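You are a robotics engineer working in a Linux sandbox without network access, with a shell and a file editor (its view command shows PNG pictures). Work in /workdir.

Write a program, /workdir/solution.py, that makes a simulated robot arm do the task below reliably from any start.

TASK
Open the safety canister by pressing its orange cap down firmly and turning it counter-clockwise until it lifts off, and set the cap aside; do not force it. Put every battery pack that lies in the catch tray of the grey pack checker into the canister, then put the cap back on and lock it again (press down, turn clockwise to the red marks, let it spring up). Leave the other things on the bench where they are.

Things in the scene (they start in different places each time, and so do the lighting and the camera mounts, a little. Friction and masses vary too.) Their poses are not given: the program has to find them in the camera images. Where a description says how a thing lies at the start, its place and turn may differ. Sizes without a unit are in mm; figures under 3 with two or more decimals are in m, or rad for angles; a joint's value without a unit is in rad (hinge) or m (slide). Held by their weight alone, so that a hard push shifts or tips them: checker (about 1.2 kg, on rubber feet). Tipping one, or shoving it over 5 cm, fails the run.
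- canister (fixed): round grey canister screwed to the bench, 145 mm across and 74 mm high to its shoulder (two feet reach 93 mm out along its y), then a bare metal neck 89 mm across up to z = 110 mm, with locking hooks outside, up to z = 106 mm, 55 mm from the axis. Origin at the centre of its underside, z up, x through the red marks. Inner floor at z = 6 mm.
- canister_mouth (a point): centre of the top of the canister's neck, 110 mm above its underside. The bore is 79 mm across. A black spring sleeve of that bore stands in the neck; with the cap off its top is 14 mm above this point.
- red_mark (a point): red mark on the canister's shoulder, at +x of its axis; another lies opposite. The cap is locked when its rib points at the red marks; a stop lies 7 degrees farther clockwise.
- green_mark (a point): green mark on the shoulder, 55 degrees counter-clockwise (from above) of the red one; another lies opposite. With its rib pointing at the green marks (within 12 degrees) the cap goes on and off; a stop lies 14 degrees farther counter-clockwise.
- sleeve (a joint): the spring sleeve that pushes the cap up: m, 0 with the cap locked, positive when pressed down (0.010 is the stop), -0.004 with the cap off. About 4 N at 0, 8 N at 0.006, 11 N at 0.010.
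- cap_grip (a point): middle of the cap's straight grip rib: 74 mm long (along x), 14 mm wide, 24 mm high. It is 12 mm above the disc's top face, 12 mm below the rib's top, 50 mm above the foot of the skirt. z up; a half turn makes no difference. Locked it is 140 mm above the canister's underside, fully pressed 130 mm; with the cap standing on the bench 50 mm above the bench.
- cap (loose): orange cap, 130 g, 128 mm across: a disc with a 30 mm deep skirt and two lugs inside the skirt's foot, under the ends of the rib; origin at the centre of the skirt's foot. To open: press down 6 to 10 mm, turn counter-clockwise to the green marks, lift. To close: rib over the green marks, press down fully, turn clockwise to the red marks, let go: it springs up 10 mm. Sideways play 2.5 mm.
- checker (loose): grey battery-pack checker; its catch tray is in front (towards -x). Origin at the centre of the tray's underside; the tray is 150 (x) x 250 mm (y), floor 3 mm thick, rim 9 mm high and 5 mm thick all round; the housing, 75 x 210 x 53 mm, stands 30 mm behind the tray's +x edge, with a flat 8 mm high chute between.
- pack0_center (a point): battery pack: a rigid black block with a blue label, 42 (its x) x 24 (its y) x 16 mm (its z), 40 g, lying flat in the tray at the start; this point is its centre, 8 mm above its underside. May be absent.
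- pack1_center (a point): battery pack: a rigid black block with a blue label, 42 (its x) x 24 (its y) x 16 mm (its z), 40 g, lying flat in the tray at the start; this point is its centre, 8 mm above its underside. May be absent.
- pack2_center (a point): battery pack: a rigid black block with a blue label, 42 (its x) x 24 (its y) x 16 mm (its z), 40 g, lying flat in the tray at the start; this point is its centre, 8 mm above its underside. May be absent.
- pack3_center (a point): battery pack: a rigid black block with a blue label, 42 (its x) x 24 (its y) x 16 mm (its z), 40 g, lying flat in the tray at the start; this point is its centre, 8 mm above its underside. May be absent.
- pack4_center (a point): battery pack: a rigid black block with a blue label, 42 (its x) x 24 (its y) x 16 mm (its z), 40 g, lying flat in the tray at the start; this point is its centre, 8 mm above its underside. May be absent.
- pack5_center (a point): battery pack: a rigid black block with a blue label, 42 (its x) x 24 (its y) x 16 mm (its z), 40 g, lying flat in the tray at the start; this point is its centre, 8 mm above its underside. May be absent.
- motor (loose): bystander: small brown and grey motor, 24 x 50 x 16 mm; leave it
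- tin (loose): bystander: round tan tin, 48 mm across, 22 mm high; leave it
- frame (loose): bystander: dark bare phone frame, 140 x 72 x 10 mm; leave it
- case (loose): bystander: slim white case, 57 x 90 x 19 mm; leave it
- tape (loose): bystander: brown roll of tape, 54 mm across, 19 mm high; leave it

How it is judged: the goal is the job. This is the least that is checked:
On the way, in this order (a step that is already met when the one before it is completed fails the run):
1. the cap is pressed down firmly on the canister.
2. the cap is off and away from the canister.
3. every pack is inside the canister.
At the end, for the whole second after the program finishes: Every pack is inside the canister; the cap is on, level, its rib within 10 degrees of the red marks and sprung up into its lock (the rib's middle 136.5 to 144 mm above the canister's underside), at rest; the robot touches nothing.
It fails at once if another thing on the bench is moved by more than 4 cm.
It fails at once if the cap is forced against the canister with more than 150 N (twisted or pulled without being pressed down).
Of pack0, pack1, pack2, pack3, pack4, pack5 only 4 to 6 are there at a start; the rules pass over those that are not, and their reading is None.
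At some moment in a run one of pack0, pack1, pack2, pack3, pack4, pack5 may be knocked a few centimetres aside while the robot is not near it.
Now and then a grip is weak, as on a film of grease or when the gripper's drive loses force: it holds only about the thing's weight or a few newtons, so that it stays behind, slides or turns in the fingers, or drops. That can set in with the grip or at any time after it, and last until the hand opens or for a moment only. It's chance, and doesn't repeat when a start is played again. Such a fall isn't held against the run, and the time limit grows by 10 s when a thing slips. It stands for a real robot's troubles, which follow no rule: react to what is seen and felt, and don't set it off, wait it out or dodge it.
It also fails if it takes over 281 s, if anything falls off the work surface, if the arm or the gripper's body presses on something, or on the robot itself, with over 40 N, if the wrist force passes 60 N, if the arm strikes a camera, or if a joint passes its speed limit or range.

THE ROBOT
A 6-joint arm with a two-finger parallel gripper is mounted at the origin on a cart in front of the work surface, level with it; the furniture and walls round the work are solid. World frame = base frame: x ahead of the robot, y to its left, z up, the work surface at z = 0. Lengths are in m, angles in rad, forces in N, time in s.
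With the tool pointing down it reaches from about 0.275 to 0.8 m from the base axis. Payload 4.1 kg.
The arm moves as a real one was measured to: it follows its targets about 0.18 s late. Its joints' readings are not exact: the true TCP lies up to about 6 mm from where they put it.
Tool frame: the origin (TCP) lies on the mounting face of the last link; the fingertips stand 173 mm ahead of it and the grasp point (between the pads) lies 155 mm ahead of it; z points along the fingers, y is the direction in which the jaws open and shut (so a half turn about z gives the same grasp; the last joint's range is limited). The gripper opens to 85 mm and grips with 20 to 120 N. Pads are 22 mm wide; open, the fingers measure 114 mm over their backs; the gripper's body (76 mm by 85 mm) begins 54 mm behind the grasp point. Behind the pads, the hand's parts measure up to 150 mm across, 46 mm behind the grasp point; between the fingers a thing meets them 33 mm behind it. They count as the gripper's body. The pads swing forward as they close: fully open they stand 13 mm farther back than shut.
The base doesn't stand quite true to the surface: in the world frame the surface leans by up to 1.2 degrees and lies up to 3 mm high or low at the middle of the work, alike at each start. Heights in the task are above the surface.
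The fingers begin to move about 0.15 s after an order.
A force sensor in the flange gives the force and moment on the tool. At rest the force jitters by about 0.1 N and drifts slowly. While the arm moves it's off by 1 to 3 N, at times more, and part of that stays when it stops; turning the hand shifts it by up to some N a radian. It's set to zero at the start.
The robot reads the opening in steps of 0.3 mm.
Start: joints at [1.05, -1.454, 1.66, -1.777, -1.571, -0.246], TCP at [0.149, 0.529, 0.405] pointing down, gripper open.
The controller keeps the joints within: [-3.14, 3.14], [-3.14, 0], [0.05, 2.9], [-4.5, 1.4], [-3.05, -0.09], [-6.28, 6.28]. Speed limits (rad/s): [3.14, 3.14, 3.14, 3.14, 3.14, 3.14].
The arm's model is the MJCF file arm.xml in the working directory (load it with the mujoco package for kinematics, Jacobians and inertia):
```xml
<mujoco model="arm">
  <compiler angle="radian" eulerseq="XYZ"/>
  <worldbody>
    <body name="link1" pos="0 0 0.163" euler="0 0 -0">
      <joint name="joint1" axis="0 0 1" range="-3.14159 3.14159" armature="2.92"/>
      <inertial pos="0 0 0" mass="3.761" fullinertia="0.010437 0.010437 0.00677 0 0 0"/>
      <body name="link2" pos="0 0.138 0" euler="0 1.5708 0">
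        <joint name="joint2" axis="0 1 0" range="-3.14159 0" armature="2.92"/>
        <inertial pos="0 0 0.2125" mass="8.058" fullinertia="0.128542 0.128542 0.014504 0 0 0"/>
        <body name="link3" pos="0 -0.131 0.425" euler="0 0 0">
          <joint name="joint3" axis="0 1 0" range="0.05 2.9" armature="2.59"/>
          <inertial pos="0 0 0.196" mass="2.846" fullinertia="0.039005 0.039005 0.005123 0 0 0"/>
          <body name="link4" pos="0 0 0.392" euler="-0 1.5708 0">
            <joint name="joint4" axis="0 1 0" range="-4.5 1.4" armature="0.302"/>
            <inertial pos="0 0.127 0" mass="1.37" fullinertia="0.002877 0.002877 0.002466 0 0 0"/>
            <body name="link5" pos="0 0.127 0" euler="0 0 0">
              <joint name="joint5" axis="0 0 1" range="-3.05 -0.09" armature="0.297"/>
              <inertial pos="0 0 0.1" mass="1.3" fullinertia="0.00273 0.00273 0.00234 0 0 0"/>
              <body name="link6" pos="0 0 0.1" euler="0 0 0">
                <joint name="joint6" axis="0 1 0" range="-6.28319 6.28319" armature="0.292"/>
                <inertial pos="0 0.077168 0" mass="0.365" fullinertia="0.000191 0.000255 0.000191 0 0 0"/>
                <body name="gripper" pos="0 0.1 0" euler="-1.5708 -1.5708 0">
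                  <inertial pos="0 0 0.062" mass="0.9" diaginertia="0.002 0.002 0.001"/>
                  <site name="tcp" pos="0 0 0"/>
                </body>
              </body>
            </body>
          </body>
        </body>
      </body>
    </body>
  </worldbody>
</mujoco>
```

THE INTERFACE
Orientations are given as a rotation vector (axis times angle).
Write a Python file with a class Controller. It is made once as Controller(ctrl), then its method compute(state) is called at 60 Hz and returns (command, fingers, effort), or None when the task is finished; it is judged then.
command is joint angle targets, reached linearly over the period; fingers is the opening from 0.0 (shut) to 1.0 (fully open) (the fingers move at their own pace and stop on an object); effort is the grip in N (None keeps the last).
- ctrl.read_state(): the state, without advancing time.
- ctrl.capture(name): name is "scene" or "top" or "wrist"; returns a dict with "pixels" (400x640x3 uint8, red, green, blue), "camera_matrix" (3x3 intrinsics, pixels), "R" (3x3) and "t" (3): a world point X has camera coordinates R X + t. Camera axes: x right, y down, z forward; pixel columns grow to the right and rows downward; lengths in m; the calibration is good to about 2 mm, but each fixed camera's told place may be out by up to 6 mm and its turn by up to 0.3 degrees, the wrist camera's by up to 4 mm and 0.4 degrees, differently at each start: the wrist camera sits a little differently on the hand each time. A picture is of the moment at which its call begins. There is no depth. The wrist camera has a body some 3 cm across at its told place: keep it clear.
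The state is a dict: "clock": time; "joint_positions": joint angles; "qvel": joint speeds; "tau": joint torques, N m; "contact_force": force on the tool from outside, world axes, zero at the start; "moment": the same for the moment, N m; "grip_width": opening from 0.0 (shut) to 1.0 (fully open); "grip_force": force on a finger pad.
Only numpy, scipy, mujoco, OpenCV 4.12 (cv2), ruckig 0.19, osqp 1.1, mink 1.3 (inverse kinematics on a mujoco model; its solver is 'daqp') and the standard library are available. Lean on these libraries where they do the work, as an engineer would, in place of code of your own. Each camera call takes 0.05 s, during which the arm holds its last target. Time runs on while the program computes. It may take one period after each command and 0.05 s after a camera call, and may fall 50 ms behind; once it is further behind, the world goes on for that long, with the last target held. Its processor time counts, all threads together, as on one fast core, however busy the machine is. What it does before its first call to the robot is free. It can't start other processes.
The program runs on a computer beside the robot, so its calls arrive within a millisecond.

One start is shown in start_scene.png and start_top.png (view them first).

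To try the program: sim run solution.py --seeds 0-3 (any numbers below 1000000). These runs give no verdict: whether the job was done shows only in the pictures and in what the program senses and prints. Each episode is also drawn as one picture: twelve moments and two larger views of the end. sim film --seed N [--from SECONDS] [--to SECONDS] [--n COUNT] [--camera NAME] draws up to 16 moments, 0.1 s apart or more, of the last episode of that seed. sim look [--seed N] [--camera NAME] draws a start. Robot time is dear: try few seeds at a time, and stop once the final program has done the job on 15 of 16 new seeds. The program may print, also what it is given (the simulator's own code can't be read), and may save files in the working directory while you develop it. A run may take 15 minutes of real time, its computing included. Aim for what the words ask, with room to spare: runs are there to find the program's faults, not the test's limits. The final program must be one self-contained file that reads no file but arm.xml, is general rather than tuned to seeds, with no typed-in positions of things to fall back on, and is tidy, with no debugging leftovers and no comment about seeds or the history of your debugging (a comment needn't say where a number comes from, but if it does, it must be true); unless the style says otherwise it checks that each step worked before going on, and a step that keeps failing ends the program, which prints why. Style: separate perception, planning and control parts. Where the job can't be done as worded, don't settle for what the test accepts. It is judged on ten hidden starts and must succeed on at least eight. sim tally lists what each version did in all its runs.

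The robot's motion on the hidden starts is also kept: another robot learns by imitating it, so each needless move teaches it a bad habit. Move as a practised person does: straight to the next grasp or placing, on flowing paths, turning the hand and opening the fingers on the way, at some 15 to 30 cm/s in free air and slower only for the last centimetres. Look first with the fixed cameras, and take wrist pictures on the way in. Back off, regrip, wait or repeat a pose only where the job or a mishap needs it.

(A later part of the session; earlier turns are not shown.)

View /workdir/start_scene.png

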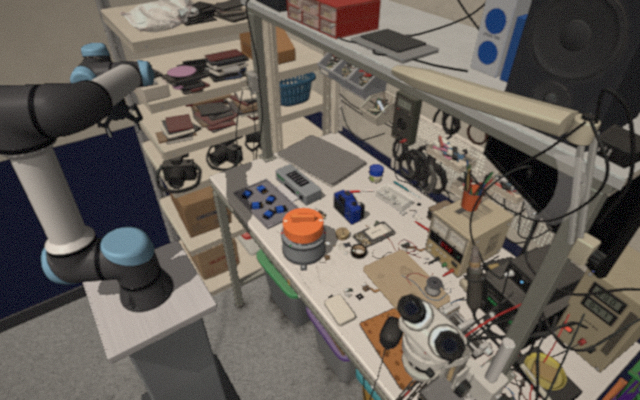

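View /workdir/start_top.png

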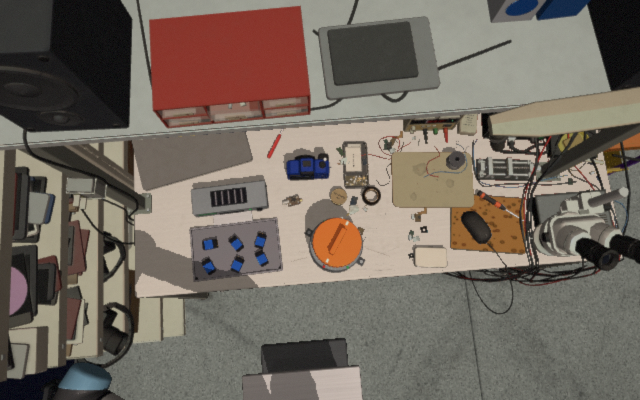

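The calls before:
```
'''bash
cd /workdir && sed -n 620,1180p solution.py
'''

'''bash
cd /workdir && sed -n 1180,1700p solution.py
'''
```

```text
        in_bore = np.linalg.norm(wrist.on_plane(points, scene.level + SLEEVE_Z) - scene.axis, axis=1)
        if in_bore.max() < BORE_RADIUS + 0.003:
            continue
        pack = measure_pack(wrist, cv2.convexHull(outline)[:, 0].astype(float), scene)
        # Next to a finger or the picture's edge only a clean fit shows that nothing is hidden.
        if pack and (pack.settled and pack.size is LYING or not wrist.covers(points).any()):
            packs.append(pack)
    return packs, blue


def merge_packs(scene, seen, unseen, new):
    """Set scene.packs; where there are too many, a pack in a new place is an unseen one, moved."""
    for pack in new:
        moved = min(unseen, key=lambda old: apart(old.xy, pack.xy), default=None)
        if moved and apart(moved.xy, pack.xy) < 0.08 and len(seen) + len(unseen) > scene.packs_left:
            unseen.remove(moved)
    scene.packs = seen + unseen


def unmatched(packs, others):
    return [pack for pack in packs if all(apart(pack.xy, other.xy) > 0.016 for other in others)]


def track_from_wrist(scene, wrist):
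    """Bring scene.packs up to date with a wrist view; returns the packs that it shows."""
    seen, blue = measure_packs(wrist, scene)
    seen = [pack for pack in seen if scene.may_hold_stray(pack.xy)]

    def may_still_be_there(pack):
        top = with_z(pack.xy + 0.006 * RING[::8], pack.base_z + pack.size[2])
        sight = np.linspace(top.mean(axis=0), wrist.origin, 30)[1:]
        return (wrist.covers(wrist.project(top)).any() or wrist.sample(blue, top[None]).any()
                or any(point[2] < scene.level + scene.support_z(point[:2]) for point in sight))

    unseen = list(filter(may_still_be_there, unmatched(scene.packs, seen)))
    merge_packs(scene, seen, unseen, unmatched(seen, scene.packs))
    return seen


def track_from_top(scene, top):
    """Add to scene.packs those that the top view shows in new places."""
    mouth = top.on_plane(top.project(np.r_[scene.axis, SLEEVE_Z]), TRAY_FLOOR_Z + PACK[2])
    seen = [pack for pack in find_packs(top)
            if scene.may_hold_stray(pack.xy) and apart(pack.xy, mouth) > BORE_RADIUS + 0.008]
    new, unseen = unmatched(seen, scene.packs), unmatched(scene.packs, seen)
    for pack in new:
        pack.base_z = scene.level + scene.support_z(pack.xy)
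    merge_packs(scene, [pack for pack in scene.packs if pack not in unseen] + new, unseen, new)


def best_rectangle(top, image, z, size, middle, span, yaws, step, rate):
    """The best (centre, yaw) for a rectangle within `span` of `middle`.

    rate(patch, rows, columns) scores each pixel of a level patch of the image as the centre of
    a rectangle that reaches so many rows and columns either way.
    """
    rows, columns = np.round(size[:2] / step / 2).astype(int)
    free = int(span / step)
    offsets = grid(np.arange(-free - rows, free + rows + 1) * step,
                   np.arange(-free - columns, free + columns + 1) * step).astype(np.float32)
    inner = np.s_[rows:-rows, columns:-columns]
    best = (-np.inf, None, None)
    for yaw in yaws:
        corners = np.float32([[0, 0], [0, 100], [100, 0], [100, 100]])
        flat = middle + (offsets[0, 0] + corners[:, ::-1] * step) @ turn2(yaw).T
        warp = cv2.getPerspectiveTransform(top.project(with_z(flat, z)).astype(np.float32), corners)
        score = rate(cv2.warpPerspective(image, warp, offsets.shape[1::-1]), rows, columns)[inner]
        if score.max() > best[0]:
            offset = offsets[inner][np.unravel_index(score.argmax(), score.shape)]
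            best = (score.max(), middle + turn2(yaw) @ offset, yaw)
    return best[1:]


def sides(down, across, rows, columns):
    """Means of `down` along a rectangle's two row sides and of `across` along the other two."""
    down, across = cv2.blur(down, (2 * columns + 1, 1)), cv2.blur(across, (1, 2 * rows + 1))
    return (np.roll(down, -rows, 0), np.roll(down, rows, 0),
            np.roll(across, -columns, 1), np.roll(across, columns, 1))


def log_shade(view):
    return np.log(view.pixels.mean(axis=2, dtype=np.float32) + 10)


def find_tray(top, packs):
    """Centre and yaw of the tray: a rectangle round the packs that is darker than the bench."""
    def rate(patch, rows, columns):
        slopes = (np.clip(cv2.Sobel(patch, -1, *d), -0.6, 0.6) for d in ((0, 1), (1, 0)))
        far, near, left, right = sides(*slopes, rows, columns)
        return far - near + left - right

    middle = np.median([pack.xy for pack in packs], axis=0)
    return best_rectangle(top, log_shade(top), RIM_Z, TRAY, middle, 0.11,
                          np.radians(np.arange(-45, 45, 1.5)), 0.002, rate)


def find_case(top, near):
    """Centre and yaw of the white case, which on the white bench shows only by its outline."""
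    shade = log_shade(top)
    lines = np.minimum(cv2.morphologyEx(shade, cv2.MORPH_BLACKHAT, np.ones((5, 5), np.uint8)), 0.2)
    bench = np.median(top.sample(shade, with_z(near + 0.13 * RING[None], 0.0)))
    marked = lines + 0.5 * np.maximum(bench - 0.25 - shade, 0)

    def rate(patch, rows, columns):
        line = cv2.dilate(patch[..., 0], np.ones((3, 3), np.uint8))
        inside = cv2.blur(patch[..., 1], (2 * columns - 5, 2 * rows - 5))
        edges = sides(line, line, rows, columns)
        return sum(edges) / 4 + np.minimum.reduce(edges) - 5 * inside

    return best_rectangle(top, cv2.merge([lines, marked]), CASE[2] / 2, CASE, near, 0.42,
                          np.radians(np.arange(0, 180, 7.5)), 0.003, rate)


# ---- free room on the bench

def map_bench(top, scene):
    """Masks over MAP: all behind the bench's front edge, the things there, and whatever is not plain bench."""
    colour = np.log(top.sample(top.pixels, with_z(MAP, 0.005)).astype(np.float32) + 10)
    shade = colour.mean(axis=2)
    from_axis = np.linalg.norm(MAP - scene.axis, axis=2)
    around = (from_axis > FOOT_REACH) & (from_axis < 0.25)
    lit = around & (shade > np.percentile(shade[around], 60))
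    relative = cv2.GaussianBlur(colour - np.median(colour[lit], axis=0), (0, 0), 1.0)
    dim, tint = -relative.mean(axis=2), np.ptp(relative, axis=2)
    plain = ((dim < 0.25) & (tint < 0.16)).astype(np.uint8)

    wide = cv2.morphologyEx(plain, cv2.MORPH_OPEN, square(9))
    front = int(np.percentile(wide.argmax(axis=0)[wide.any(axis=0)], 35))
    bench = np.zeros_like(plain)
    bench[front:] = 1

    # The canister's shadow is grey and joins the canister; small specks are flat litter.
    marks = (1 - plain) & bench
    _, labels = cv2.connectedComponents(cv2.morphologyEx(marks, cv2.MORPH_OPEN, square(9)))
    joined = np.isin(labels, labels[(from_axis < 0.03) & (labels > 0)]).astype(np.uint8)
    shadow = (cv2.dilate(joined, square(5)) > 0) & (dim < 1.1) & (tint < 0.2) & (from_axis < 0.2)
    things = cv2.morphologyEx(marks & ~shadow, cv2.MORPH_CLOSE, square(3))
    _, labels, stats, _ = cv2.connectedComponentsWithStats(things)
    things = (stats[:, cv2.CC_STAT_AREA] * MAP_STEP ** 2 > 0.0006)[labels] & (labels > 0)
    things |= box_distance(MAP, *find_case(top, scene.axis), CASE) < 0.003
    return bench > 0, things, plain == 0


def map_stray_places(top, bench, scene):
    """The mask over MAP of the bench round the work, less other blue or orange things."""
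    coloured = colour_mask(top, (95, 70, 25), (135, 255, 255)) | colour_mask(top, *ORANGE)
    coloured = top.sample(coloured, with_z(MAP, PACK[2]))
    coloured[(scene.tray_distance(MAP) < 0.01) | (np.linalg.norm(MAP - scene.axis, axis=2) < 0.1)] = 0
    coloured = cv2.morphologyEx(coloured, cv2.MORPH_CLOSE, square(7))
    coloured = cv2.morphologyEx(coloured, cv2.MORPH_OPEN, square(7))
    _, labels, stats, _ = cv2.connectedComponentsWithStats(coloured)
    large = (stats[:, cv2.CC_STAT_AREA] * MAP_STEP ** 2 > 0.002)[labels] & (labels > 0)
    near = (scene.tray_distance(MAP) < 0.09) | (np.linalg.norm(MAP - scene.axis, axis=2) < 0.3)
    return bench & near & (cv2.dilate(large.astype(np.uint8), square(25)) == 0)


class Cameras:
    """Pictures as views in the bench frame, with the cameras' mounting errors taken out."""

    def __init__(self, ctrl, arm):
        self.ctrl, self.arm = ctrl, arm
        self.wrist_error = np.zeros(6)        # in the tool frame
        self.top_error = np.zeros(6)

    def told(self, name):
        shot = self.ctrl.capture(name)
        return View(shot["pixels"], shot["camera_matrix"], shot["R"] @ self.arm.base_from_bench,
                    self.arm.to_bench(-shot["R"].T @ shot["t"]))

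    def top(self):
        return reseated(self.told("top"), self.top_error)

    def wrist(self):
        """The wrist view, and the hand's pose at its moment."""
        state = self.ctrl.read_state()
        flange, rotation = self.arm.flange(state["joint_positions"])
        error = np.r_[rotation @ self.wrist_error[:3], self.wrist_error[3:]]
        view = reseated(self.told("wrist"), error)
        hide_fingers(view, flange, rotation, state["grip_width"] * FULL_OPENING)
        return view, self.arm.hand_pose(state["joint_positions"])

    def calibrate(self):
        """Find the wrist camera's seat while the fingers are fully open; False if it fails."""
        flange, rotation = self.arm.flange(self.ctrl.read_state()["joint_positions"])
        view = self.told("wrist")
        error = calibrate_wrist(View(view.pixels, view.matrix, view.rotation @ rotation,
                                     rotation.T @ (view.origin - flange)))
        if error is not None:
            self.wrist_error = error
        return error is not None


# ======================================================================================== planning

YAW_LIMIT = np.radians(115)           # keeps the wrist camera on the side away from the arm
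CAMERA_SEAT = np.array([0.080, -0.022, 0.142])      # in the hand's pose frame
SURVEY_Z = 0.19                       # the fingertips' height for looking round
TIP_GAP = 0.0017                      # between the fingertips and the cap's disc

# What travels with the hand: how far it reaches sideways, and below the fingertips.
EMPTY_HAND, WITH_PACK, WITH_CAP = (0.036, 0.0), (0.036, 0.008), (CAP_RADIUS, CAP_HEIGHT + TIP_GAP)


def parking_spots(bench, things, marks, scene):
    """Places for the cap, best first: clear of things, near the canister, off the packs' way."""
    def distance_to(mask):
        free = np.pad(~mask, 1).astype(np.uint8)
        return cv2.distanceTransform(free, cv2.DIST_L2, 5)[1:-1, 1:-1] * MAP_STEP

    from_axis = np.linalg.norm(MAP - scene.axis, axis=2)
    room = np.minimum.reduce(
        [distance_to(things), distance_to(~bench) + 0.010, from_axis - BODY_RADIUS,
         scene.feet_distance(MAP), scene.tray_distance(MAP), scene.housing_distance(MAP)]
        + [np.linalg.norm(MAP - pack.xy, axis=2) - 0.040 for pack in scene.packs]) - CAP_RADIUS
    way = scene.tray_xy - scene.axis
    along = np.clip((MAP - scene.axis) @ way / (way @ way), 0, 1)
    off_way = np.linalg.norm(MAP - scene.axis - along[..., None] * way, axis=2)
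    width = int(2 * CAP_RADIUS / MAP_STEP)
    score = (3 * np.minimum(room, 0.005) + 0.6 * np.minimum(room, 0.022)
             - 0.03 * cv2.blur(marks.astype(np.float32), (width, width))
             - 0.07 * np.abs(from_axis - 0.19) - 0.3 * np.maximum(0.165 - from_axis, 0)
             + 0.04 * np.minimum(off_way, 0.09))
    spots = []
    while len(spots) < 3:
        best = np.unravel_index(score.argmax(), score.shape)
        spots.append(MAP[best])
        score[np.linalg.norm(MAP - MAP[best], axis=2) < 0.04] = -np.inf
    return spots


def parked_cap(scene, spot, yaw):
    """The cap's pose at a spot. Far off, the camera faces back, away from the furniture."""
    if apart(spot, scene.axis) > 0.3:
        back = np.arctan2(*(scene.axis - spot)[::-1])
        yaw = np.clip(yaw, back - 1.2, back + 1.2)
    return make_pose(spot, scene.level + CAP_HEIGHT, yaw)


def pressed_cap(scene, yaw):
    return make_pose(scene.axis, scene.level + PRESSED_Z, yaw)


def survey_poses(scene, hand):
    """Poses to search from: both sides of the canister and the tray, the hand's side first."""
    aside = scene.axis - scene.tray_xy
    aside = 0.11 * aside / np.linalg.norm(aside)
    far, near = scene.axis + aside, scene.axis - aside
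    on_tray_side = apart(hand, near) < apart(hand, scene.axis)
    places = [near, scene.tray_xy, far] if on_tray_side else [far, near, scene.tray_xy]
    return [make_pose(xy - [0.04, 0], scene.level + SURVEY_Z, 0.0) for xy in places]


def clear_height(xy, scene, load):
    """The fingertip height at which a load passes freely over each of the points."""
    reach, drop = load[0] + 0.020, load[1] + 0.022
    from_axis = np.linalg.norm(xy - scene.axis, axis=-1)
    obstacles = [(from_axis - HOOK_RADIUS, SLEEVE_Z), (from_axis - BODY_RADIUS, SHOULDER_Z),
                 (scene.housing_distance(xy), HOUSING[2])]
    if load is not WITH_CAP:
        obstacles.append((np.linalg.norm(xy - scene.cap[:2], axis=-1) - CAP_RADIUS,
                          scene.cap[2] - scene.level + RIB[2]))
    tops = [np.where(distance < reach, top, 0.030) for distance, top in obstacles]
    return scene.level + np.max(tops, axis=0) + drop


def route(start, goal, scene, load):
    """Waypoints of the lowest taut path to `goal`, or to the clear height above it."""
    shares = np.linspace(0, 1, 61)
    poses = start + shares[:, None] * (goal - start)
    heights = clear_height(poses[:, :2], scene, load)
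    heights[0], heights[-1] = max(heights[0], start[2]), max(heights[-1], goal[2])
    poses[:, 2] = heights
    if apart(start, goal) < 0.02 and heights[0] - start[2] < 0.02:
        return [poses[-1]] if np.abs(poses[-1] - start)[2:].max() > 0.03 else []
    waypoints, here = [poses[0]] if heights[0] > start[2] + 0.003 else [], 0
    while here < len(shares) - 1:
        slopes = (heights[here + 1:] - heights[here]) / (shares[here + 1:] - shares[here])
        here += 1 + np.flatnonzero(slopes > slopes.max() - 0.005)[-1]
        waypoints.append(poses[here])
    return waypoints


def hand_yaw(yaw, current):
    """Of the two equal hand yaws, the one within the limit that needs less turning."""
    yaw = nearest_turn(yaw, current)
    return yaw if abs(yaw) < YAW_LIMIT else nearest_turn(yaw, 0.0)


@dataclass
class Grasp:
    pack: Pack
    pose: np.ndarray
    width: float
    opening: float
    shift: float                      # of the hand from the pack's middle, along the tool's x
    score: float
    plain: bool                       # upright and square on a pack lying free in the tray


def hand_points(openings):
    """For each opening, points on the hand's outline in the frame of the hand's pose."""
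    finger = [(0.011, 0.0, 0.0), (0.011, 0.009, 0.0), (0.011, 0.0145, 0.006), (0.014, 0.023, 0.028),
              (0.020, 0.033, 0.045), (0.020, 0.033, 0.065)]
    body = [(0.038, y, z) for y in (0.0, 0.043) for z in (0.072, 0.11)]
    finger, body = (np.array([(k * x, side * y, z) for x, y, z in rows for k in (-1, 0, 1)
                              for side in (-1, 1)]) for rows in (finger, body))
    spread = np.zeros((len(finger) + len(body) + len(CUBE), 3))
    spread[:len(finger), 1] = np.resize([-0.5, 0.5], len(finger))
    return np.vstack([finger, body, CAMERA_SEAT + 0.03 * CUBE]) + openings[:, None, None] * spread


def clearance(points, pack, scene):
    """For each row of hand points, the least sideways distance to anything that is as high."""
    from_axis = np.linalg.norm(points[..., :2] - scene.axis, axis=-1)
    from_cap = np.linalg.norm(points[..., :2] - scene.cap[:2], axis=-1)
    rim = np.abs(scene.tray_distance(points) + RIM_WIDTH / 2) - RIM_WIDTH / 2
    obstacles = [(rim - 0.002, RIM_Z), (from_axis - BODY_RADIUS, SHOULDER_Z),
                 (from_axis - HOOK_RADIUS, SLEEVE_Z), (scene.feet_distance(points), FOOT_Z),
                 (scene.housing_distance(points) - 0.002, HOUSING[2])]
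    obstacles = [(distance, scene.level + top) for distance, top in obstacles]
    obstacles += [(from_cap - CAP_RADIUS, scene.cap[2]),
                  (box_distance(points, scene.cap[:2], scene.cap[3], RIB), scene.cap[2] + RIB[2])]
    obstacles += [(box_distance(points, other.xy, other.yaw, other.size), other.base_z + other.size[2])
                  for other in scene.packs if other is not pack]
    return np.min([np.where(points[..., 2] < top + 0.002, distance, 1.0).min(axis=-1)
                   for distance, top in obstacles], axis=0)


def grasp_options(pack, current_yaw, awkward):
    """Rows of (yaw, skew, pitch, play, shift, depth); `awkward` adds skewed and leaning grasps."""
    skews = np.radians([0, -22, 22, 45] if awkward else [0])
    pitches = np.radians([0, -18, 18, -35, 35] if awkward else [0])
    options = []
    for crosswise, skew in product((0, 1), skews):
        yaw = hand_yaw(pack.yaw + crosswise * np.pi / 2 + skew, current_yaw)
        yaws = {yaw, hand_yaw(yaw, yaw + np.pi), hand_yaw(yaw, yaw - np.pi)} if awkward else {yaw}
        shares = [0] if skew else [0, -0.15, 0.15, -0.3, 0.3] + [-0.5, 0.5] * awkward
        shifts = np.multiply(shares, pack.size[crosswise] - 0.016)
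        options += product(yaws, [skew], pitches, (0.007, 0.004), shifts, (0.012, 0.0075))
    return np.array(options)


def plan_grasp(pack, scene, current_yaw, failed, awkward=False):
    """The best grasp on a pack: roomy, central, deep, little turning and unlike the failed ones."""
    yaw, skew, pitch, play, shift, depth = grasp_options(pack, current_yaw, awkward).T
    width = np.abs(heading(yaw - pack.yaw)).T @ pack.size[[1, 0]]
    z = pack.base_z + np.maximum(pack.size[2] - depth, 0.003 + 0.011 * np.abs(np.sin(pitch)))
    poses = np.c_[pack.xy + (shift * heading(yaw)).T, z, yaw, pitch, 0 * yaw]
    points = poses[:, None, :3] + hand_points(width + 2 * play) @ attitude(poses).swapaxes(1, 2)
    room = clearance(points, pack, scene)
    repeats = sum(np.abs(np.sin(pose[3] - yaw)) + np.abs(pose[4] - pitch) < 0.3
                  for pose in failed if apart(pose, pack.xy) < 0.025)
    score = (np.minimum(room, 0.005) + 3 * np.minimum(room - 0.002, 0) + 0.5 * play + 0.4 * depth
             - 0.35 * np.abs(shift) - 0.006 * (width > 0.03) - 0.010 * np.abs(skew)
             - 0.006 * np.abs(pitch) - 0.0006 * np.abs(yaw - current_yaw) - 0.012 * repeats)
    k = score.argmax()
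    plain = not awkward and pack.settled and room[k] > 0 and scene.tray_distance(pack.xy) < 0
    return Grasp(pack, poses[k], width[k], width[k] + 2 * play[k], shift[k], score[k], plain)


def stray_viewpoint(pack, scene, count):
    """A pose that shows a pack past the canister; the side differs a little with the count."""
    outward = np.arctan2(*(pack.xy - scene.axis)[::-1])
    yaw = np.clip(outward, -1.1, 1.1) + (0.0, 0.6, -0.6)[count % 3]
    return make_pose(pack.xy - 0.025 * heading(yaw), max(scene.level + 0.15, pack.base_z + 0.10), yaw)


def plan_release(grasp, scene, beside):
    """The hand's pose for letting a pack into the bore, and the next value of `beside`.

    Packs go in side by side in pairs, which keeps the pile well below the cap; `beside` is the
    offset from the axis of the first of a pair, or None when no pair is open.
    """
    across = np.pi / 2 if grasp.width < 0.03 else 0.0
    yaw = grasp.pose[3]
    if not grasp.plain:
        offset = np.zeros(2)
    elif beside is None:
        offset = beside = 0.0135 * heading(nearest_turn(yaw + across, np.pi / 2))
    else:
        offset, beside = -beside, None
        yaw = hand_yaw(np.arctan2(offset[1], offset[0]) - across, yaw)
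    xy = scene.axis + offset + grasp.shift * heading(yaw)
    return make_pose(xy, scene.level + SLEEVE_Z + 0.003, yaw), beside


def hand_for_cap(target, hand, cap):
    """The hand's pose that brings the cap to `target`, given both poses at some moment."""
    turn = attitude(target) @ attitude(cap).T
    return pose_from(target[:3] + turn @ (hand[:3] - cap[:3]), turn @ attitude(hand), target[3])


# ========================================================================================= control

FREE_SPEED, NEAR_SPEED, CREEP_SPEED = 0.28, 0.08, 0.007
TURN_RATE = 1.6
RAMP_TIME = 0.3
JOINT_SPEED_LIMIT = 2.8
BUMP_FORCE = 14.0
BLUR_SPEED = 0.11


class Blocked(Exception):
    """The hand met more force than the move allows."""


class Dropped(Exception):
    """The fingers closed on nothing; `place` is where the hand last held the thing."""

    def __init__(self, place):
        super().__init__()
        self.place = place


class Stroke:
    """A straight, jerk-limited change of pose. Strokes add up, so overlapping ones blend."""

    def __init__(self, change, start, speed, turn_rate, ramp):
        cruise = max(np.linalg.norm(change[:3]) / speed, np.linalg.norm(change[3:]) / turn_rate, ramp)
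        limits = ruckig.InputParameter(1)
        limits.target_position = [1.0]
        limits.max_velocity = [1 / cruise]
        limits.max_acceleration = [1.5 / (cruise * ramp)]
        limits.max_jerk = [4.5 / (cruise * ramp ** 2)]
        self.profile = ruckig.Trajectory(1)
        ruckig.Ruckig(1).calculate(limits, self.profile)
        self.change, self.start = change, start
        self.braking, self.end = start + cruise, start + self.profile.duration

    def done_by(self, time):
        return self.change * self.profile.at_time(max(min(time, self.end) - self.start, 0.0))[0][0]


class Hand:
    """Moves the hand and fingers. Methods that take time are generators that yield each period."""

    def __init__(self, arm, state):
        self.arm, self.state = arm, state
        self.joints = np.array(state["joint_positions"])
        self.goal = arm.hand_pose(self.joints)
        self.strokes = []
        self.clock = state["clock"]
        self.time = self.lead = self.commanded_time = 0.0
        self.fingers, self.effort = FULL_OPENING, None
        self.held, self.held_at = None, self.joints       # width gripped; joints when last felt
        self.forces = deque([np.zeros(3)], maxlen=12)
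        self.zero, self.drift = np.zeros(3), np.zeros(3)
        self.guard = self.bumped

    # ---- each period

    def keep_time(self, clock):
        """Advance the strokes' time with the clock, but not across a long hold."""
        self.time += min(clock - self.clock, CAPTURE_TIME + PERIOD)
        self.clock = clock

    def sense(self, state):
        self.keep_time(state["clock"])
        self.state = state
        self.forces.append(np.array(state["contact_force"]))
        self.drift += (self.forces[-1] - self.drift) * PERIOD / 0.25

    def setpoint(self, time):
        return self.goal - sum(stroke.change - stroke.done_by(time) for stroke in self.strokes)

    def command(self):
        self.strokes = [stroke for stroke in self.strokes if stroke.end > self.time]
        time = self.time + PERIOD + self.lead
        step = self.arm.joints_for(self.setpoint(time), self.joints) - self.joints
        allowed = JOINT_SPEED_LIMIT * max(time - self.commanded_time, PERIOD)
        self.joints = self.joints + step * min(1.0, allowed / (np.abs(step).max() + 1e-12))
        self.commanded_time, self.lead = time, 0.0
        return self.joints, self.fingers / FULL_OPENING, self.effort

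    def tick(self):
        yield
        if self.strokes and self.guard():
            self.stop_at(self.pose)
            raise Blocked
        if self.held is None:
            return
        if self.opening > self.held - 0.002:
            self.held_at = self.state["joint_positions"]
        elif self.opening < min(self.held - 0.004, 0.012):
            self.held = None
            self.stop_at(self.setpoint(self.time))
            raise Dropped(self.arm.hand_pose(self.held_at))

    # ---- what is felt

    @property
    def pose(self):
        return self.arm.hand_pose(self.state["joint_positions"])

    @property
    def opening(self):
        return self.state["grip_width"] * FULL_OPENING

    @property
    def force(self):
        return self.forces[-1] - self.zero

    def tare(self):
        self.zero = np.median(self.forces, axis=0)

    def bumped(self):
        """Whether the force jumped. A vertical load that only goes away is no bump."""
        force = self.forces[-1]
        usual = np.r_[self.drift[:2], np.clip(force[2], *sorted((0.0, self.drift[2])))]
        return np.linalg.norm(force - usual) > BUMP_FORCE

    def grip_is_weak(self):
        return self.state["grip_force"] < 0.5 * self.effort

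    @contextmanager
    def guarded(self, guard):
        """Within the block a move stops and raises Blocked when guard() is true."""
        usual, self.guard = self.guard, guard
        try:
            yield
        finally:
            self.guard = usual

    # ---- moving

    def stop_at(self, pose):
        self.goal, self.strokes = pose, []

    def begin(self, pose, speed=FREE_SPEED, turn_rate=TURN_RATE, ramp=RAMP_TIME):
        """Start a stroke from the last goal to `pose`, on top of any that are running."""
        self.strokes.append(Stroke(pose - self.goal, self.time, speed, turn_rate, ramp))
        self.goal = pose.copy()

    def until(self, time):
        while self.time < time - PERIOD / 2:
            yield from self.tick()

    def pause(self, duration):
        yield from self.until(self.time + duration)

    def coast(self):
        """Wait until the running strokes brake, which is when the next one blends in."""
        yield from self.until(max((stroke.braking for stroke in self.strokes), default=0.0))

    def finish(self):
        """Wait until the strokes end; the arm follows about as late as the fingers do."""
        yield from self.until(max((stroke.end for stroke in self.strokes), default=0.0))

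    def settle(self):
        yield from self.finish()
        yield from self.pause(ARM_LAG + 0.05)

    def move(self, pose, speed=FREE_SPEED, **pace):
        self.begin(pose, speed, **pace)
        yield from self.coast()

    def follow(self, waypoints):
        for waypoint in waypoints:
            yield from self.move(waypoint)

    def feel_down(self, z, force, speed=CREEP_SPEED):
```

```text
    def feel_down(self, z, force, speed=CREEP_SPEED):
        """Creep down until pushed back with `force` (True) or down at z (False)."""
        try:
            with self.guarded(lambda: self.force[2] > force):
                yield from self.move(at_height(self.goal, z), speed, ramp=0.15)
                yield from self.finish()
        except Blocked:
            return True
        return False

    def wait_for_sharp_picture(self):
        """Go on until the hand's sideways speed is low enough not to blur a picture."""
        before, deadline = (self.pose, self.time), self.time + 0.45
        while self.time < deadline:
            yield from self.pause(2 * PERIOD)
            if apart(self.pose, before[0]) < BLUR_SPEED * (self.time - before[1]):
                return
            before = self.pose, self.time

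    def ready_for_picture(self):
        """Run half a capture ahead, so that the path stays even while the target is held."""
        self.lead = CAPTURE_TIME / 2
        yield from self.tick()

    # ---- fingers

    def open(self, opening):
        self.fingers, self.held = opening, None

    def release(self, opening):
        """Open the fingers and wait until they have let go."""
        free = min(self.opening + 0.002, opening - 0.001)
        self.open(opening)
        deadline = self.time + 1.0
        while self.opening < free and self.time < deadline:
            yield from self.tick()

    def grip(self, effort, narrowest, widest):
        """Close the fingers; True if they stop on something of a width in the range."""
        self.fingers, self.effort = 0.0, effort
        yield from self.pause(FINGER_LAG + 0.04)
        openings, deadline = deque(maxlen=4), self.time + 1.5
        while self.time < deadline and (len(openings) < 4 or np.ptp(openings) > 0.0004):
            openings.append(self.opening)
            yield from self.tick()
        if narrowest < self.opening < widest:
            self.held = self.opening
        return self.held is not None


# ============================================================================================ task

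CAP_EFFORT, PACK_EFFORT = 60.0, 30.0
CAP_OPENING = 0.040
PACK_HOVER = 0.026                    # above its grasp, where the hand is lined up with a pack
STOP_FORCE = 15.5                     # well over the sleeve's spring, so the stop is reached
MOUTH_REACH = 0.085                   # a pack lost this near the axis may have fallen in
CAP_TRIES, SPARE_PACK_TRIES = 6, 12


class Failure(Exception):
    """The job cannot be finished."""


class Setback(Exception):
    """A step did not work and may be tried again."""


MISHAPS = (Blocked, Dropped, Setback)


class Job:
    """The steps of the task, as generators that yield each period."""

    def __init__(self, hand, cameras):
        self.hand, self.cameras = hand, cameras
        self.scene = None
        self.spots = []
        self.beside = None            # see plan_release
        self.failed_grasps = []
        self.stray_looks = 0

    def run(self):
        self.survey_start()
        yield from self.leave_start()
        yield from self.keep_trying("open the canister", self.open_canister)
        yield from self.stow_packs()
        yield from self.keep_trying("lock the canister", self.lock_canister)

    def report(self, text):
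        print(f"{self.hand.state['clock']:6.1f} s  {text}")

    def report_mishap(self, step, mishap):
        self.report(f"could not {step}: {str(mishap) or type(mishap).__name__.lower()}")

    # ---- looking

    def survey_start(self):
        if not self.cameras.calibrate():
            self.report("the pads do not show clearly; using the wrist camera's told place")
        top = self.cameras.top()
        cap, packs = find_locked_cap(top), find_packs(top)
        if cap is None or not packs:
            raise Failure("the top camera does not show the cap and the packs")
        cap = half_turned_to(cap, 0.0)
        scene = self.scene = Scene(cap[:2], cap[3], cap, *find_tray(top, packs), packs)
        scene.packs = [pack for pack in packs if scene.tray_distance(pack.xy) < 0]
        scene.packs_left = len(scene.packs)
        bench, things, marks = map_bench(top, scene)
        scene.stray_places = map_stray_places(top, bench, scene)
        self.spots = parking_spots(bench, things, marks, scene)
        self.report(f"{scene.packs_left} packs lie in the tray")

    def wrist_view(self):
        yield from self.hand.ready_for_picture()
        return self.cameras.wrist()

    def adopt_canister(self, wrist, cap):
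        """Take the canister's place from the first close view, and line the top camera up."""
        scene, shift = self.scene, cap[:2] - self.scene.axis
        scene.axis, scene.level, scene.locked_z = cap[:2], cap[2] - LOCKED_Z, cap[2]
        scene.red_yaw = red_mark_yaw(wrist, scene.axis, scene.level, cap[3]) or cap[3]
        self.cameras.top_error[:2] = shift
        scene.tray_xy = scene.tray_xy + shift
        self.spots = [spot + shift for spot in self.spots]
        for pack in scene.packs:
            pack.xy, pack.base_z = pack.xy + shift, scene.level + TRAY_FLOOR_Z

    def release_and_look(self, opening):
        """Let go, and use the wait for the fingers to see whether a pack has moved."""
        self.hand.open(opening)
        yield from self.hand.tick()
        track_from_top(self.scene, self.cameras.top())
        yield from self.hand.release(opening)

    def go_and_stop(self, pose):
        yield from self.hand.follow(route(self.hand.goal, pose, self.scene, EMPTY_HAND))
        yield from self.hand.settle()

    # ---- the cap

    def leave_start(self):
        """Draw the hand in sideways first: a rack stands just ahead of the start pose."""
        hand, cap = self.hand, self.scene.cap
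        hand.open(CAP_OPENING)
        way = raised(cap, 0.065) - hand.goal
        yield from hand.move(hand.goal + way * [0.12, 0.25, 0.2, 0.2, 0, 0], ramp=0.4)

    def keep_trying(self, name, step):
        for _ in range(CAP_TRIES):
            try:
                yield from step()
                return
            except MISHAPS as mishap:
                self.report_mishap(name, mishap)
            yield from self.let_go_and_find_cap()
        raise Failure(f"could not {name} in {CAP_TRIES} tries")

    def let_go_and_find_cap(self):
        hand, scene = self.hand, self.scene
        yield from hand.release(CAP_OPENING)
        with hand.guarded(lambda: False):
            clear = max(scene.level + 0.11, min(hand.goal[2] + 0.06, scene.level + SURVEY_Z + 0.025))
            yield from hand.move(make_pose(hand.goal, clear, hand.goal[3]), 0.2)
            yield from hand.settle()
        for pose in survey_poses(scene, hand.goal) + [None]:
            cap = find_fallen_cap(self.cameras.wrist()[0], scene)
            found = cap is None and fallen_cap_outline(self.cameras.top(), scene)
            if found:
                yield from self.go_and_stop(make_pose(found[1], scene.level + SURVEY_Z, 0.0))
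                cap = find_fallen_cap(self.cameras.wrist()[0], scene)
            if cap is not None:
                scene.cap = cap
                return
            if pose is not None:
                yield from self.go_and_stop(pose)
        raise Failure("the cap is lost or does not lie with its rib up")

    def approach_cap(self):
        """Go above the cap, with the half turn that suits the work on the canister."""
        hand, scene = self.hand, self.scene
        scene.cap = half_turned_to(scene.cap, hand_yaw(scene.cap[3], scene.red_yaw + UNLOCK_TURN / 2))
        hand.open(CAP_OPENING)
        yield from hand.follow(route(hand.goal, along_axis(scene.cap, 0.070), scene, EMPTY_HAND))

    def grasp_cap(self):
        """From above the cap: measure it on the way down and grip its rib."""
        hand, scene = self.hand, self.scene
        above = RIB[2] + 0.012
        hand.begin(along_axis(scene.cap, above), NEAR_SPEED)
        yield from hand.wait_for_sharp_picture()
        wrist, _ = yield from self.wrist_view()
        if scene.locked_z is None:
            spread = LEVEL
        else:
            spread = AS_EXPECTED if lean(scene.cap) < LEVEL_LEAN else LEANING
        cap = measure_cap(wrist, scene.cap, spread)
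        if cap is None:
            raise Setback("the wrist camera does not show the cap where it should be")
        if scene.locked_z is None:
            self.adopt_canister(wrist, cap)
        far_off = apart(cap, scene.cap) > 0.022 or abs(cap[3] - scene.cap[3]) > 0.2
        scene.cap = cap
        hand.begin(along_axis(cap, above), ramp=RAMP_TIME if far_off else 0.2)
        yield from hand.finish() if far_off else hand.pause(0.05)
        yield from hand.move(along_axis(cap, TIP_GAP), NEAR_SPEED)
        yield from hand.finish()
        yield from hand.pause(0.04)
        hand.tare()
        if not (yield from hand.grip(CAP_EFFORT, RIB[1] - 0.004, RIB[1] + 0.004)):
            raise Setback("the fingers did not close on the rib")
        if hand.grip_is_weak():
            raise Setback("the grip on the rib is weak")

    def cap_in_hand(self):
        """A (hand, cap) pair of poses that tells how the cap hangs in the fingers."""
        wrist, hand = yield from self.wrist_view()
        usual = along_axis(hand, -TIP_GAP)
        cap = measure_cap(wrist, usual, IN_FINGERS)
        if cap is None:
            return hand, usual
        slid = np.linalg.norm(cap[:3] - usual[:3]) > 0.0025
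        return hand, cap if slid or np.abs(cap[3:] - usual[3:]).max() > LEVEL_LEAN else usual

    def carry_cap(self, target):
        """Carry the cap to above `target`; returns the hand's pose that will bring it there."""
        hand, start = self.hand, self.hand.goal

        def weak_at_lift_off():
            return hand.grip_is_weak() and apart(hand.setpoint(hand.time), start) < 0.002

        try:
            with hand.guarded(lambda: hand.bumped() or weak_at_lift_off()):
                yield from hand.follow(route(start, target, self.scene, WITH_CAP))
        except Blocked:
            if not weak_at_lift_off():
                raise
            yield from hand.move(at_height(hand.goal, min(hand.goal[2], start[2] + 0.004)), NEAR_SPEED)
            yield from hand.finish()
            raise Setback("the grip on the rib is weak") from None
        poses = yield from self.cap_in_hand()
        hand.tare()
        return hand_for_cap(target, *poses)

    def press_cap(self, pressed):
        """Press the cap down to its stop, which the hand should meet at the pose `pressed`."""
        hand = self.hand
        spring_z = pressed[2] + LOOSE_Z - PRESSED_Z + 0.002

        def resisted():
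            allowed = STOP_FORCE if hand.pose[2] < spring_z else 6.0
            return hand.force[2] > allowed or np.hypot(*hand.force[:2]) > 20.0

        with hand.guarded(resisted):
            if hand.goal[2] > spring_z + 0.005:
                yield from hand.move(at_height(pressed, spring_z - 0.004), NEAR_SPEED)
            yield from hand.move(raised(pressed, 0.0025), 0.04, ramp=0.2)
        if not (yield from hand.feel_down(pressed[2] - 0.006 - RIB[2], STOP_FORCE)):
            raise Setback("the cap did not reach its stop")
        if hand.goal[2] > pressed[2] + 0.003:
            raise Setback("the cap stopped too high")
        yield from hand.pause(0.1)

    def turn_cap(self, angle):
        hand = self.hand
        twist, width = hand.state["moment"][2], hand.opening

        def resisted():
            return (abs(hand.state["moment"][2] - twist) > 0.9 or hand.opening > width + 0.0016
                    or np.hypot(*hand.force[:2]) > 28.0)

        with hand.guarded(resisted):
            yield from hand.move(hand.goal + [0, 0, 0, angle, 0, 0], turn_rate=1.1, ramp=0.25)
            yield from hand.finish()

    def lift_cap(self, height):
        """Raise the gripped cap, stopping at once if it catches."""
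        hand = self.hand
        with hand.guarded(lambda: hand.force[2] < -9.0):
            yield from hand.move(raised(hand.goal, height), 0.025, ramp=0.15)

    def open_canister(self):
        hand, scene = self.hand, self.scene
        if scene.cap_is_aside():
            return
        yield from self.approach_cap()
        yield from self.grasp_cap()
        to_green = UNLOCK_TURN - scene.cap_turn()
        if scene.cap_is_seated() and (abs(to_green) > 0.1 or scene.cap[2] < scene.locked_z):
            yield from self.press_cap(raised(pressed_cap(scene, scene.cap[3]), TIP_GAP))
            yield from self.turn_cap(to_green)
            if hand.grip_is_weak():
                yield from self.lift_cap(0.005)
                raise Setback("the grip on the rib is weak")
        yield from self.lift_cap(0.012)
        yield from self.park_cap()
        self.report("the cap is off and set aside")

    def park_cap(self):
        hand, scene = self.hand, self.scene
        target = parked_cap(scene, self.spots[0], hand.goal[3])
        down = yield from self.carry_cap(target)
        try:
            with hand.guarded(lambda: hand.force[2] > 7.0):
                if hand.goal[2] > down[2] + 0.04:
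                    yield from hand.move(raised(down, 0.028))
                yield from hand.move(raised(down, 0.003), NEAR_SPEED)
        except Blocked:
            self.spots = self.spots[1:] + self.spots[:1]
            raise
        if not (yield from hand.feel_down(down[2] - 0.008, 4.0)):
            raise Setback("the cap did not meet the bench")
        scene.cap = raised(target, hand.goal[2] - down[2])
        yield from self.release_and_look(CAP_OPENING)

    def lock_canister(self):
        hand, scene = self.hand, self.scene
        if scene.cap_is_locked():
            return
        yield from self.approach_cap()
        if scene.cap_is_aside():
            yield from hand.ready_for_picture()
            track_from_top(scene, self.cameras.top())
        if scene.packs:
            self.report("a pack is still outside")
            yield from self.stow_packs()
            yield from self.approach_cap()
        yield from self.grasp_cap()
        if scene.cap_is_seated():
            turn, pressed = scene.cap_turn(), raised(pressed_cap(scene, scene.cap[3]), TIP_GAP)
        else:
            turn = UNLOCK_TURN
            pressed = yield from self.carry_cap(pressed_cap(scene, scene.red_yaw + turn))
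            above_sleeve = raised(pressed, SLEEVE_Z + CAP_HEIGHT + 0.002 - PRESSED_Z)
            yield from hand.move(above_sleeve, ramp=0.25)
        yield from self.press_cap(pressed)
        yield from self.turn_cap(-turn)
        yield from self.lift_cap(LOCKED_Z - PRESSED_Z - 0.0004)
        yield from hand.finish()
        yield from hand.release(CAP_OPENING)
        yield from hand.move(raised(hand.goal, 0.06), 0.2)
        yield from hand.settle()
        locked = make_pose(scene.axis, scene.locked_z, scene.red_yaw)
        cap = measure_cap(self.cameras.wrist()[0], locked, LEVEL)
        if cap is not None:
            scene.cap = cap
        if cap is None or not scene.cap_is_locked():
            raise Setback("the cap has not sprung up into its lock")
        self.report("the cap is locked")

    # ---- the packs

    def stow_packs(self):
        scene = self.scene
        for _ in range(len(scene.packs) + SPARE_PACK_TRIES):
            try:
                grasp = yield from self.grasp_pack()
                yield from self.release_pack(grasp)
            except MISHAPS as mishap:
                self.report_mishap("stow a pack", mishap)
                yield from self.find_stray_pack(mishap.place if isinstance(mishap, Dropped) else None)
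            if not scene.packs and scene.packs_left > 0:
                yield from self.find_stray_pack(None)
            if not scene.packs:
                self.report("every pack is in the canister")
                return
        raise Failure("the packs could not all be stowed")

    def plan(self, pack, awkward=False):
        return plan_grasp(pack, self.scene, self.hand.goal[3], self.failed_grasps, awkward)

    def grasp_pack(self):
        """Grip a stray pack if there is one, else the easiest in the tray."""
        hand, scene = self.hand, self.scene
        strays = [pack for pack in scene.packs if scene.tray_distance(pack.xy) > 0]
        grasp = max(map(self.plan, strays or scene.packs),
                    key=lambda grasp: grasp.score - 0.003 * apart(grasp.pose, hand.goal))
        hand.open(max(grasp.opening, grasp.width + 0.014))
        if strays:
            yield from self.go_and_stop(stray_viewpoint(grasp.pack, scene, self.stray_looks))
            self.stray_looks += 1
        else:
            yield from hand.follow(route(hand.goal, raised(grasp.pose, 0.07), scene, EMPTY_HAND))
            if grasp.plain or hand.goal[2] < grasp.pose[2] + 0.08:
                z = max(grasp.pose[2] + PACK_HOVER, hand.goal[2] - 0.06)
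                hand.begin(at_height(grasp.pose, z), (hand.goal[2] - z) / 0.4)
        pack = yield from self.sight_pack(grasp.pose)
        grasp = self.plan(pack)
        try:
            if grasp.plain:
                yield from self.sweep_down(grasp)
            else:
                yield from hand.finish()
                grasp = self.plan(pack, awkward=True)
                yield from self.feel_way_down(grasp)
            yield from self.close_on_pack(grasp)
        except (Blocked, Setback):
            self.failed_grasps.append(grasp.pose)
            raise
        scene.packs.remove(pack)
        return grasp

    def sight_pack(self, pose):
        """The pack near `pose`, from a wrist picture taken as the hand arrives over it."""
        hand = self.hand
        yield from hand.wait_for_sharp_picture()
        for delay in (0.0, 0.12):
            yield from hand.pause(delay)
            wrist, _ = yield from self.wrist_view()
            seen = [pack for pack in track_from_wrist(self.scene, wrist) if apart(pack.xy, pose) < 0.06]
            if seen:
                return min(seen, key=lambda pack: apart(pack.xy, pose))
        raise Setback("the pack is not where it was")

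    def sweep_down(self, grasp):
        """Bend the running descent towards a plain grasp."""
        hand, hover = self.hand, raised(grasp.pose, PACK_HOVER)
        hand.open(grasp.opening)
        far_off = apart(hover, hand.goal) > 0.008 or abs(hover[3] - hand.goal[3]) > 0.25
        yield from hand.move(at_height(hover, max(hand.goal[2], hover[2])),
                             ramp=RAMP_TIME if far_off else 0.15)
        if far_off:
            yield from hand.pause(RAMP_TIME / 2)
        if hand.goal[2] > hover[2] + 0.01:
            yield from hand.move(hover)
        hand.tare()
        with hand.guarded(lambda: hand.force[2] > 7.0):
            yield from hand.move(grasp.pose, NEAR_SPEED, ramp=0.25)
            yield from hand.finish()
        yield from hand.pause(0.08)

    def feel_way_down(self, grasp):
        """Line up above an awkward grasp and go down to it slowly enough to stop on a touch."""
        hand, top = self.hand, grasp.pack.base_z + grasp.pack.size[2]
        hand.open(grasp.opening)
        yield from hand.follow(route(hand.goal, at_height(grasp.pose, hand.goal[2]), self.scene, EMPTY_HAND))
        yield from hand.move(at_height(grasp.pose, hand.goal[2]), ramp=0.15)
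        yield from hand.finish()
        hand.tare()
        with hand.guarded(lambda: np.linalg.norm(hand.force) > 8.0):
            yield from hand.move(at_height(grasp.pose, top + 0.035), 0.1)
            yield from hand.move(at_height(grasp.pose, top + 0.012), 0.03)
        if (yield from hand.feel_down(grasp.pose[2], 5.0, speed=0.015)):
            if hand.goal[2] > top - 0.003:
                raise Setback("a finger landed on something")
            yield from hand.move(raised(hand.goal, 0.002), ramp=0.1)

    def close_on_pack(self, grasp):
        hand = self.hand
        for _ in range(2):
            if not (yield from hand.grip(PACK_EFFORT, PACK[2] - 0.004, PACK[0] + 0.008)):
                raise Setback("the fingers did not close on the pack")
            if not hand.grip_is_weak():
                return
            self.report("the grip on the pack is weak")
            yield from hand.release(grasp.opening)
        raise Setback("the grip stays weak")

    def release_pack(self, grasp):
        """Carry the pack over the bore and let it go."""
        hand, scene = self.hand, self.scene
        pose, beside = plan_release(grasp, scene, self.beside)
        yield from hand.follow(route(hand.goal, pose, scene, WITH_PACK))
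        yield from hand.move(pose, 0.1)
        yield from hand.finish()
        scene.packs_left, self.beside = scene.packs_left - 1, beside
        yield from self.release_and_look(hand.opening + 0.014)

    def find_stray_pack(self, lost_at):
        """Look round until all packs still to be stowed are found; one may be lost at a place."""
        hand, scene = self.hand, self.scene
        if hand.held is not None:
            lost_at = hand.pose
            yield from hand.release(hand.opening + 0.012)
        hand.open(max(hand.fingers, PACK[1] + 0.014))
        with hand.guarded(lambda: False):
            yield from hand.move(at_height(hand.goal, max(hand.goal[2], scene.level + 0.077)), 0.2)
            yield from hand.settle()
        from_axis = np.inf if lost_at is None else apart(lost_at, scene.axis)
        poses = survey_poses(scene, hand.goal)
        if from_axis < MOUTH_REACH:
            poses = [pose for pose in poses
                     if from_axis > BORE_RADIUS / 2 and apart(pose, scene.axis) < 0.15]
        for pose in poses + [None]:
            track_from_wrist(scene, self.cameras.wrist()[0])
            track_from_top(scene, self.cameras.top())
            if len(scene.packs) >= scene.packs_left:
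                return
            if pose is not None:
                yield from self.go_and_stop(pose)
        if from_axis > MOUTH_REACH:
            raise Failure("a pack is nowhere to be seen")
        self.report("the pack fell into the canister")
        scene.packs_left -= 1


class Controller:
    def __init__(self, ctrl):
        arm = Arm()
        self.ctrl = ctrl
        self.hand = Hand(arm, ctrl.read_state())
        self.job = Job(self.hand, Cameras(ctrl, arm))
        self.steps = self.job.run()

    def compute(self, state):
        self.hand.sense(state)
        try:
            next(self.steps)
        except StopIteration:
            return None
        except (Failure, *MISHAPS) as reason:
            self.job.report(f"giving up: {str(reason) or type(reason).__name__.lower()}")
            return None
        self.hand.keep_time(self.ctrl.read_state()["clock"])
        return self.hand.command()
```

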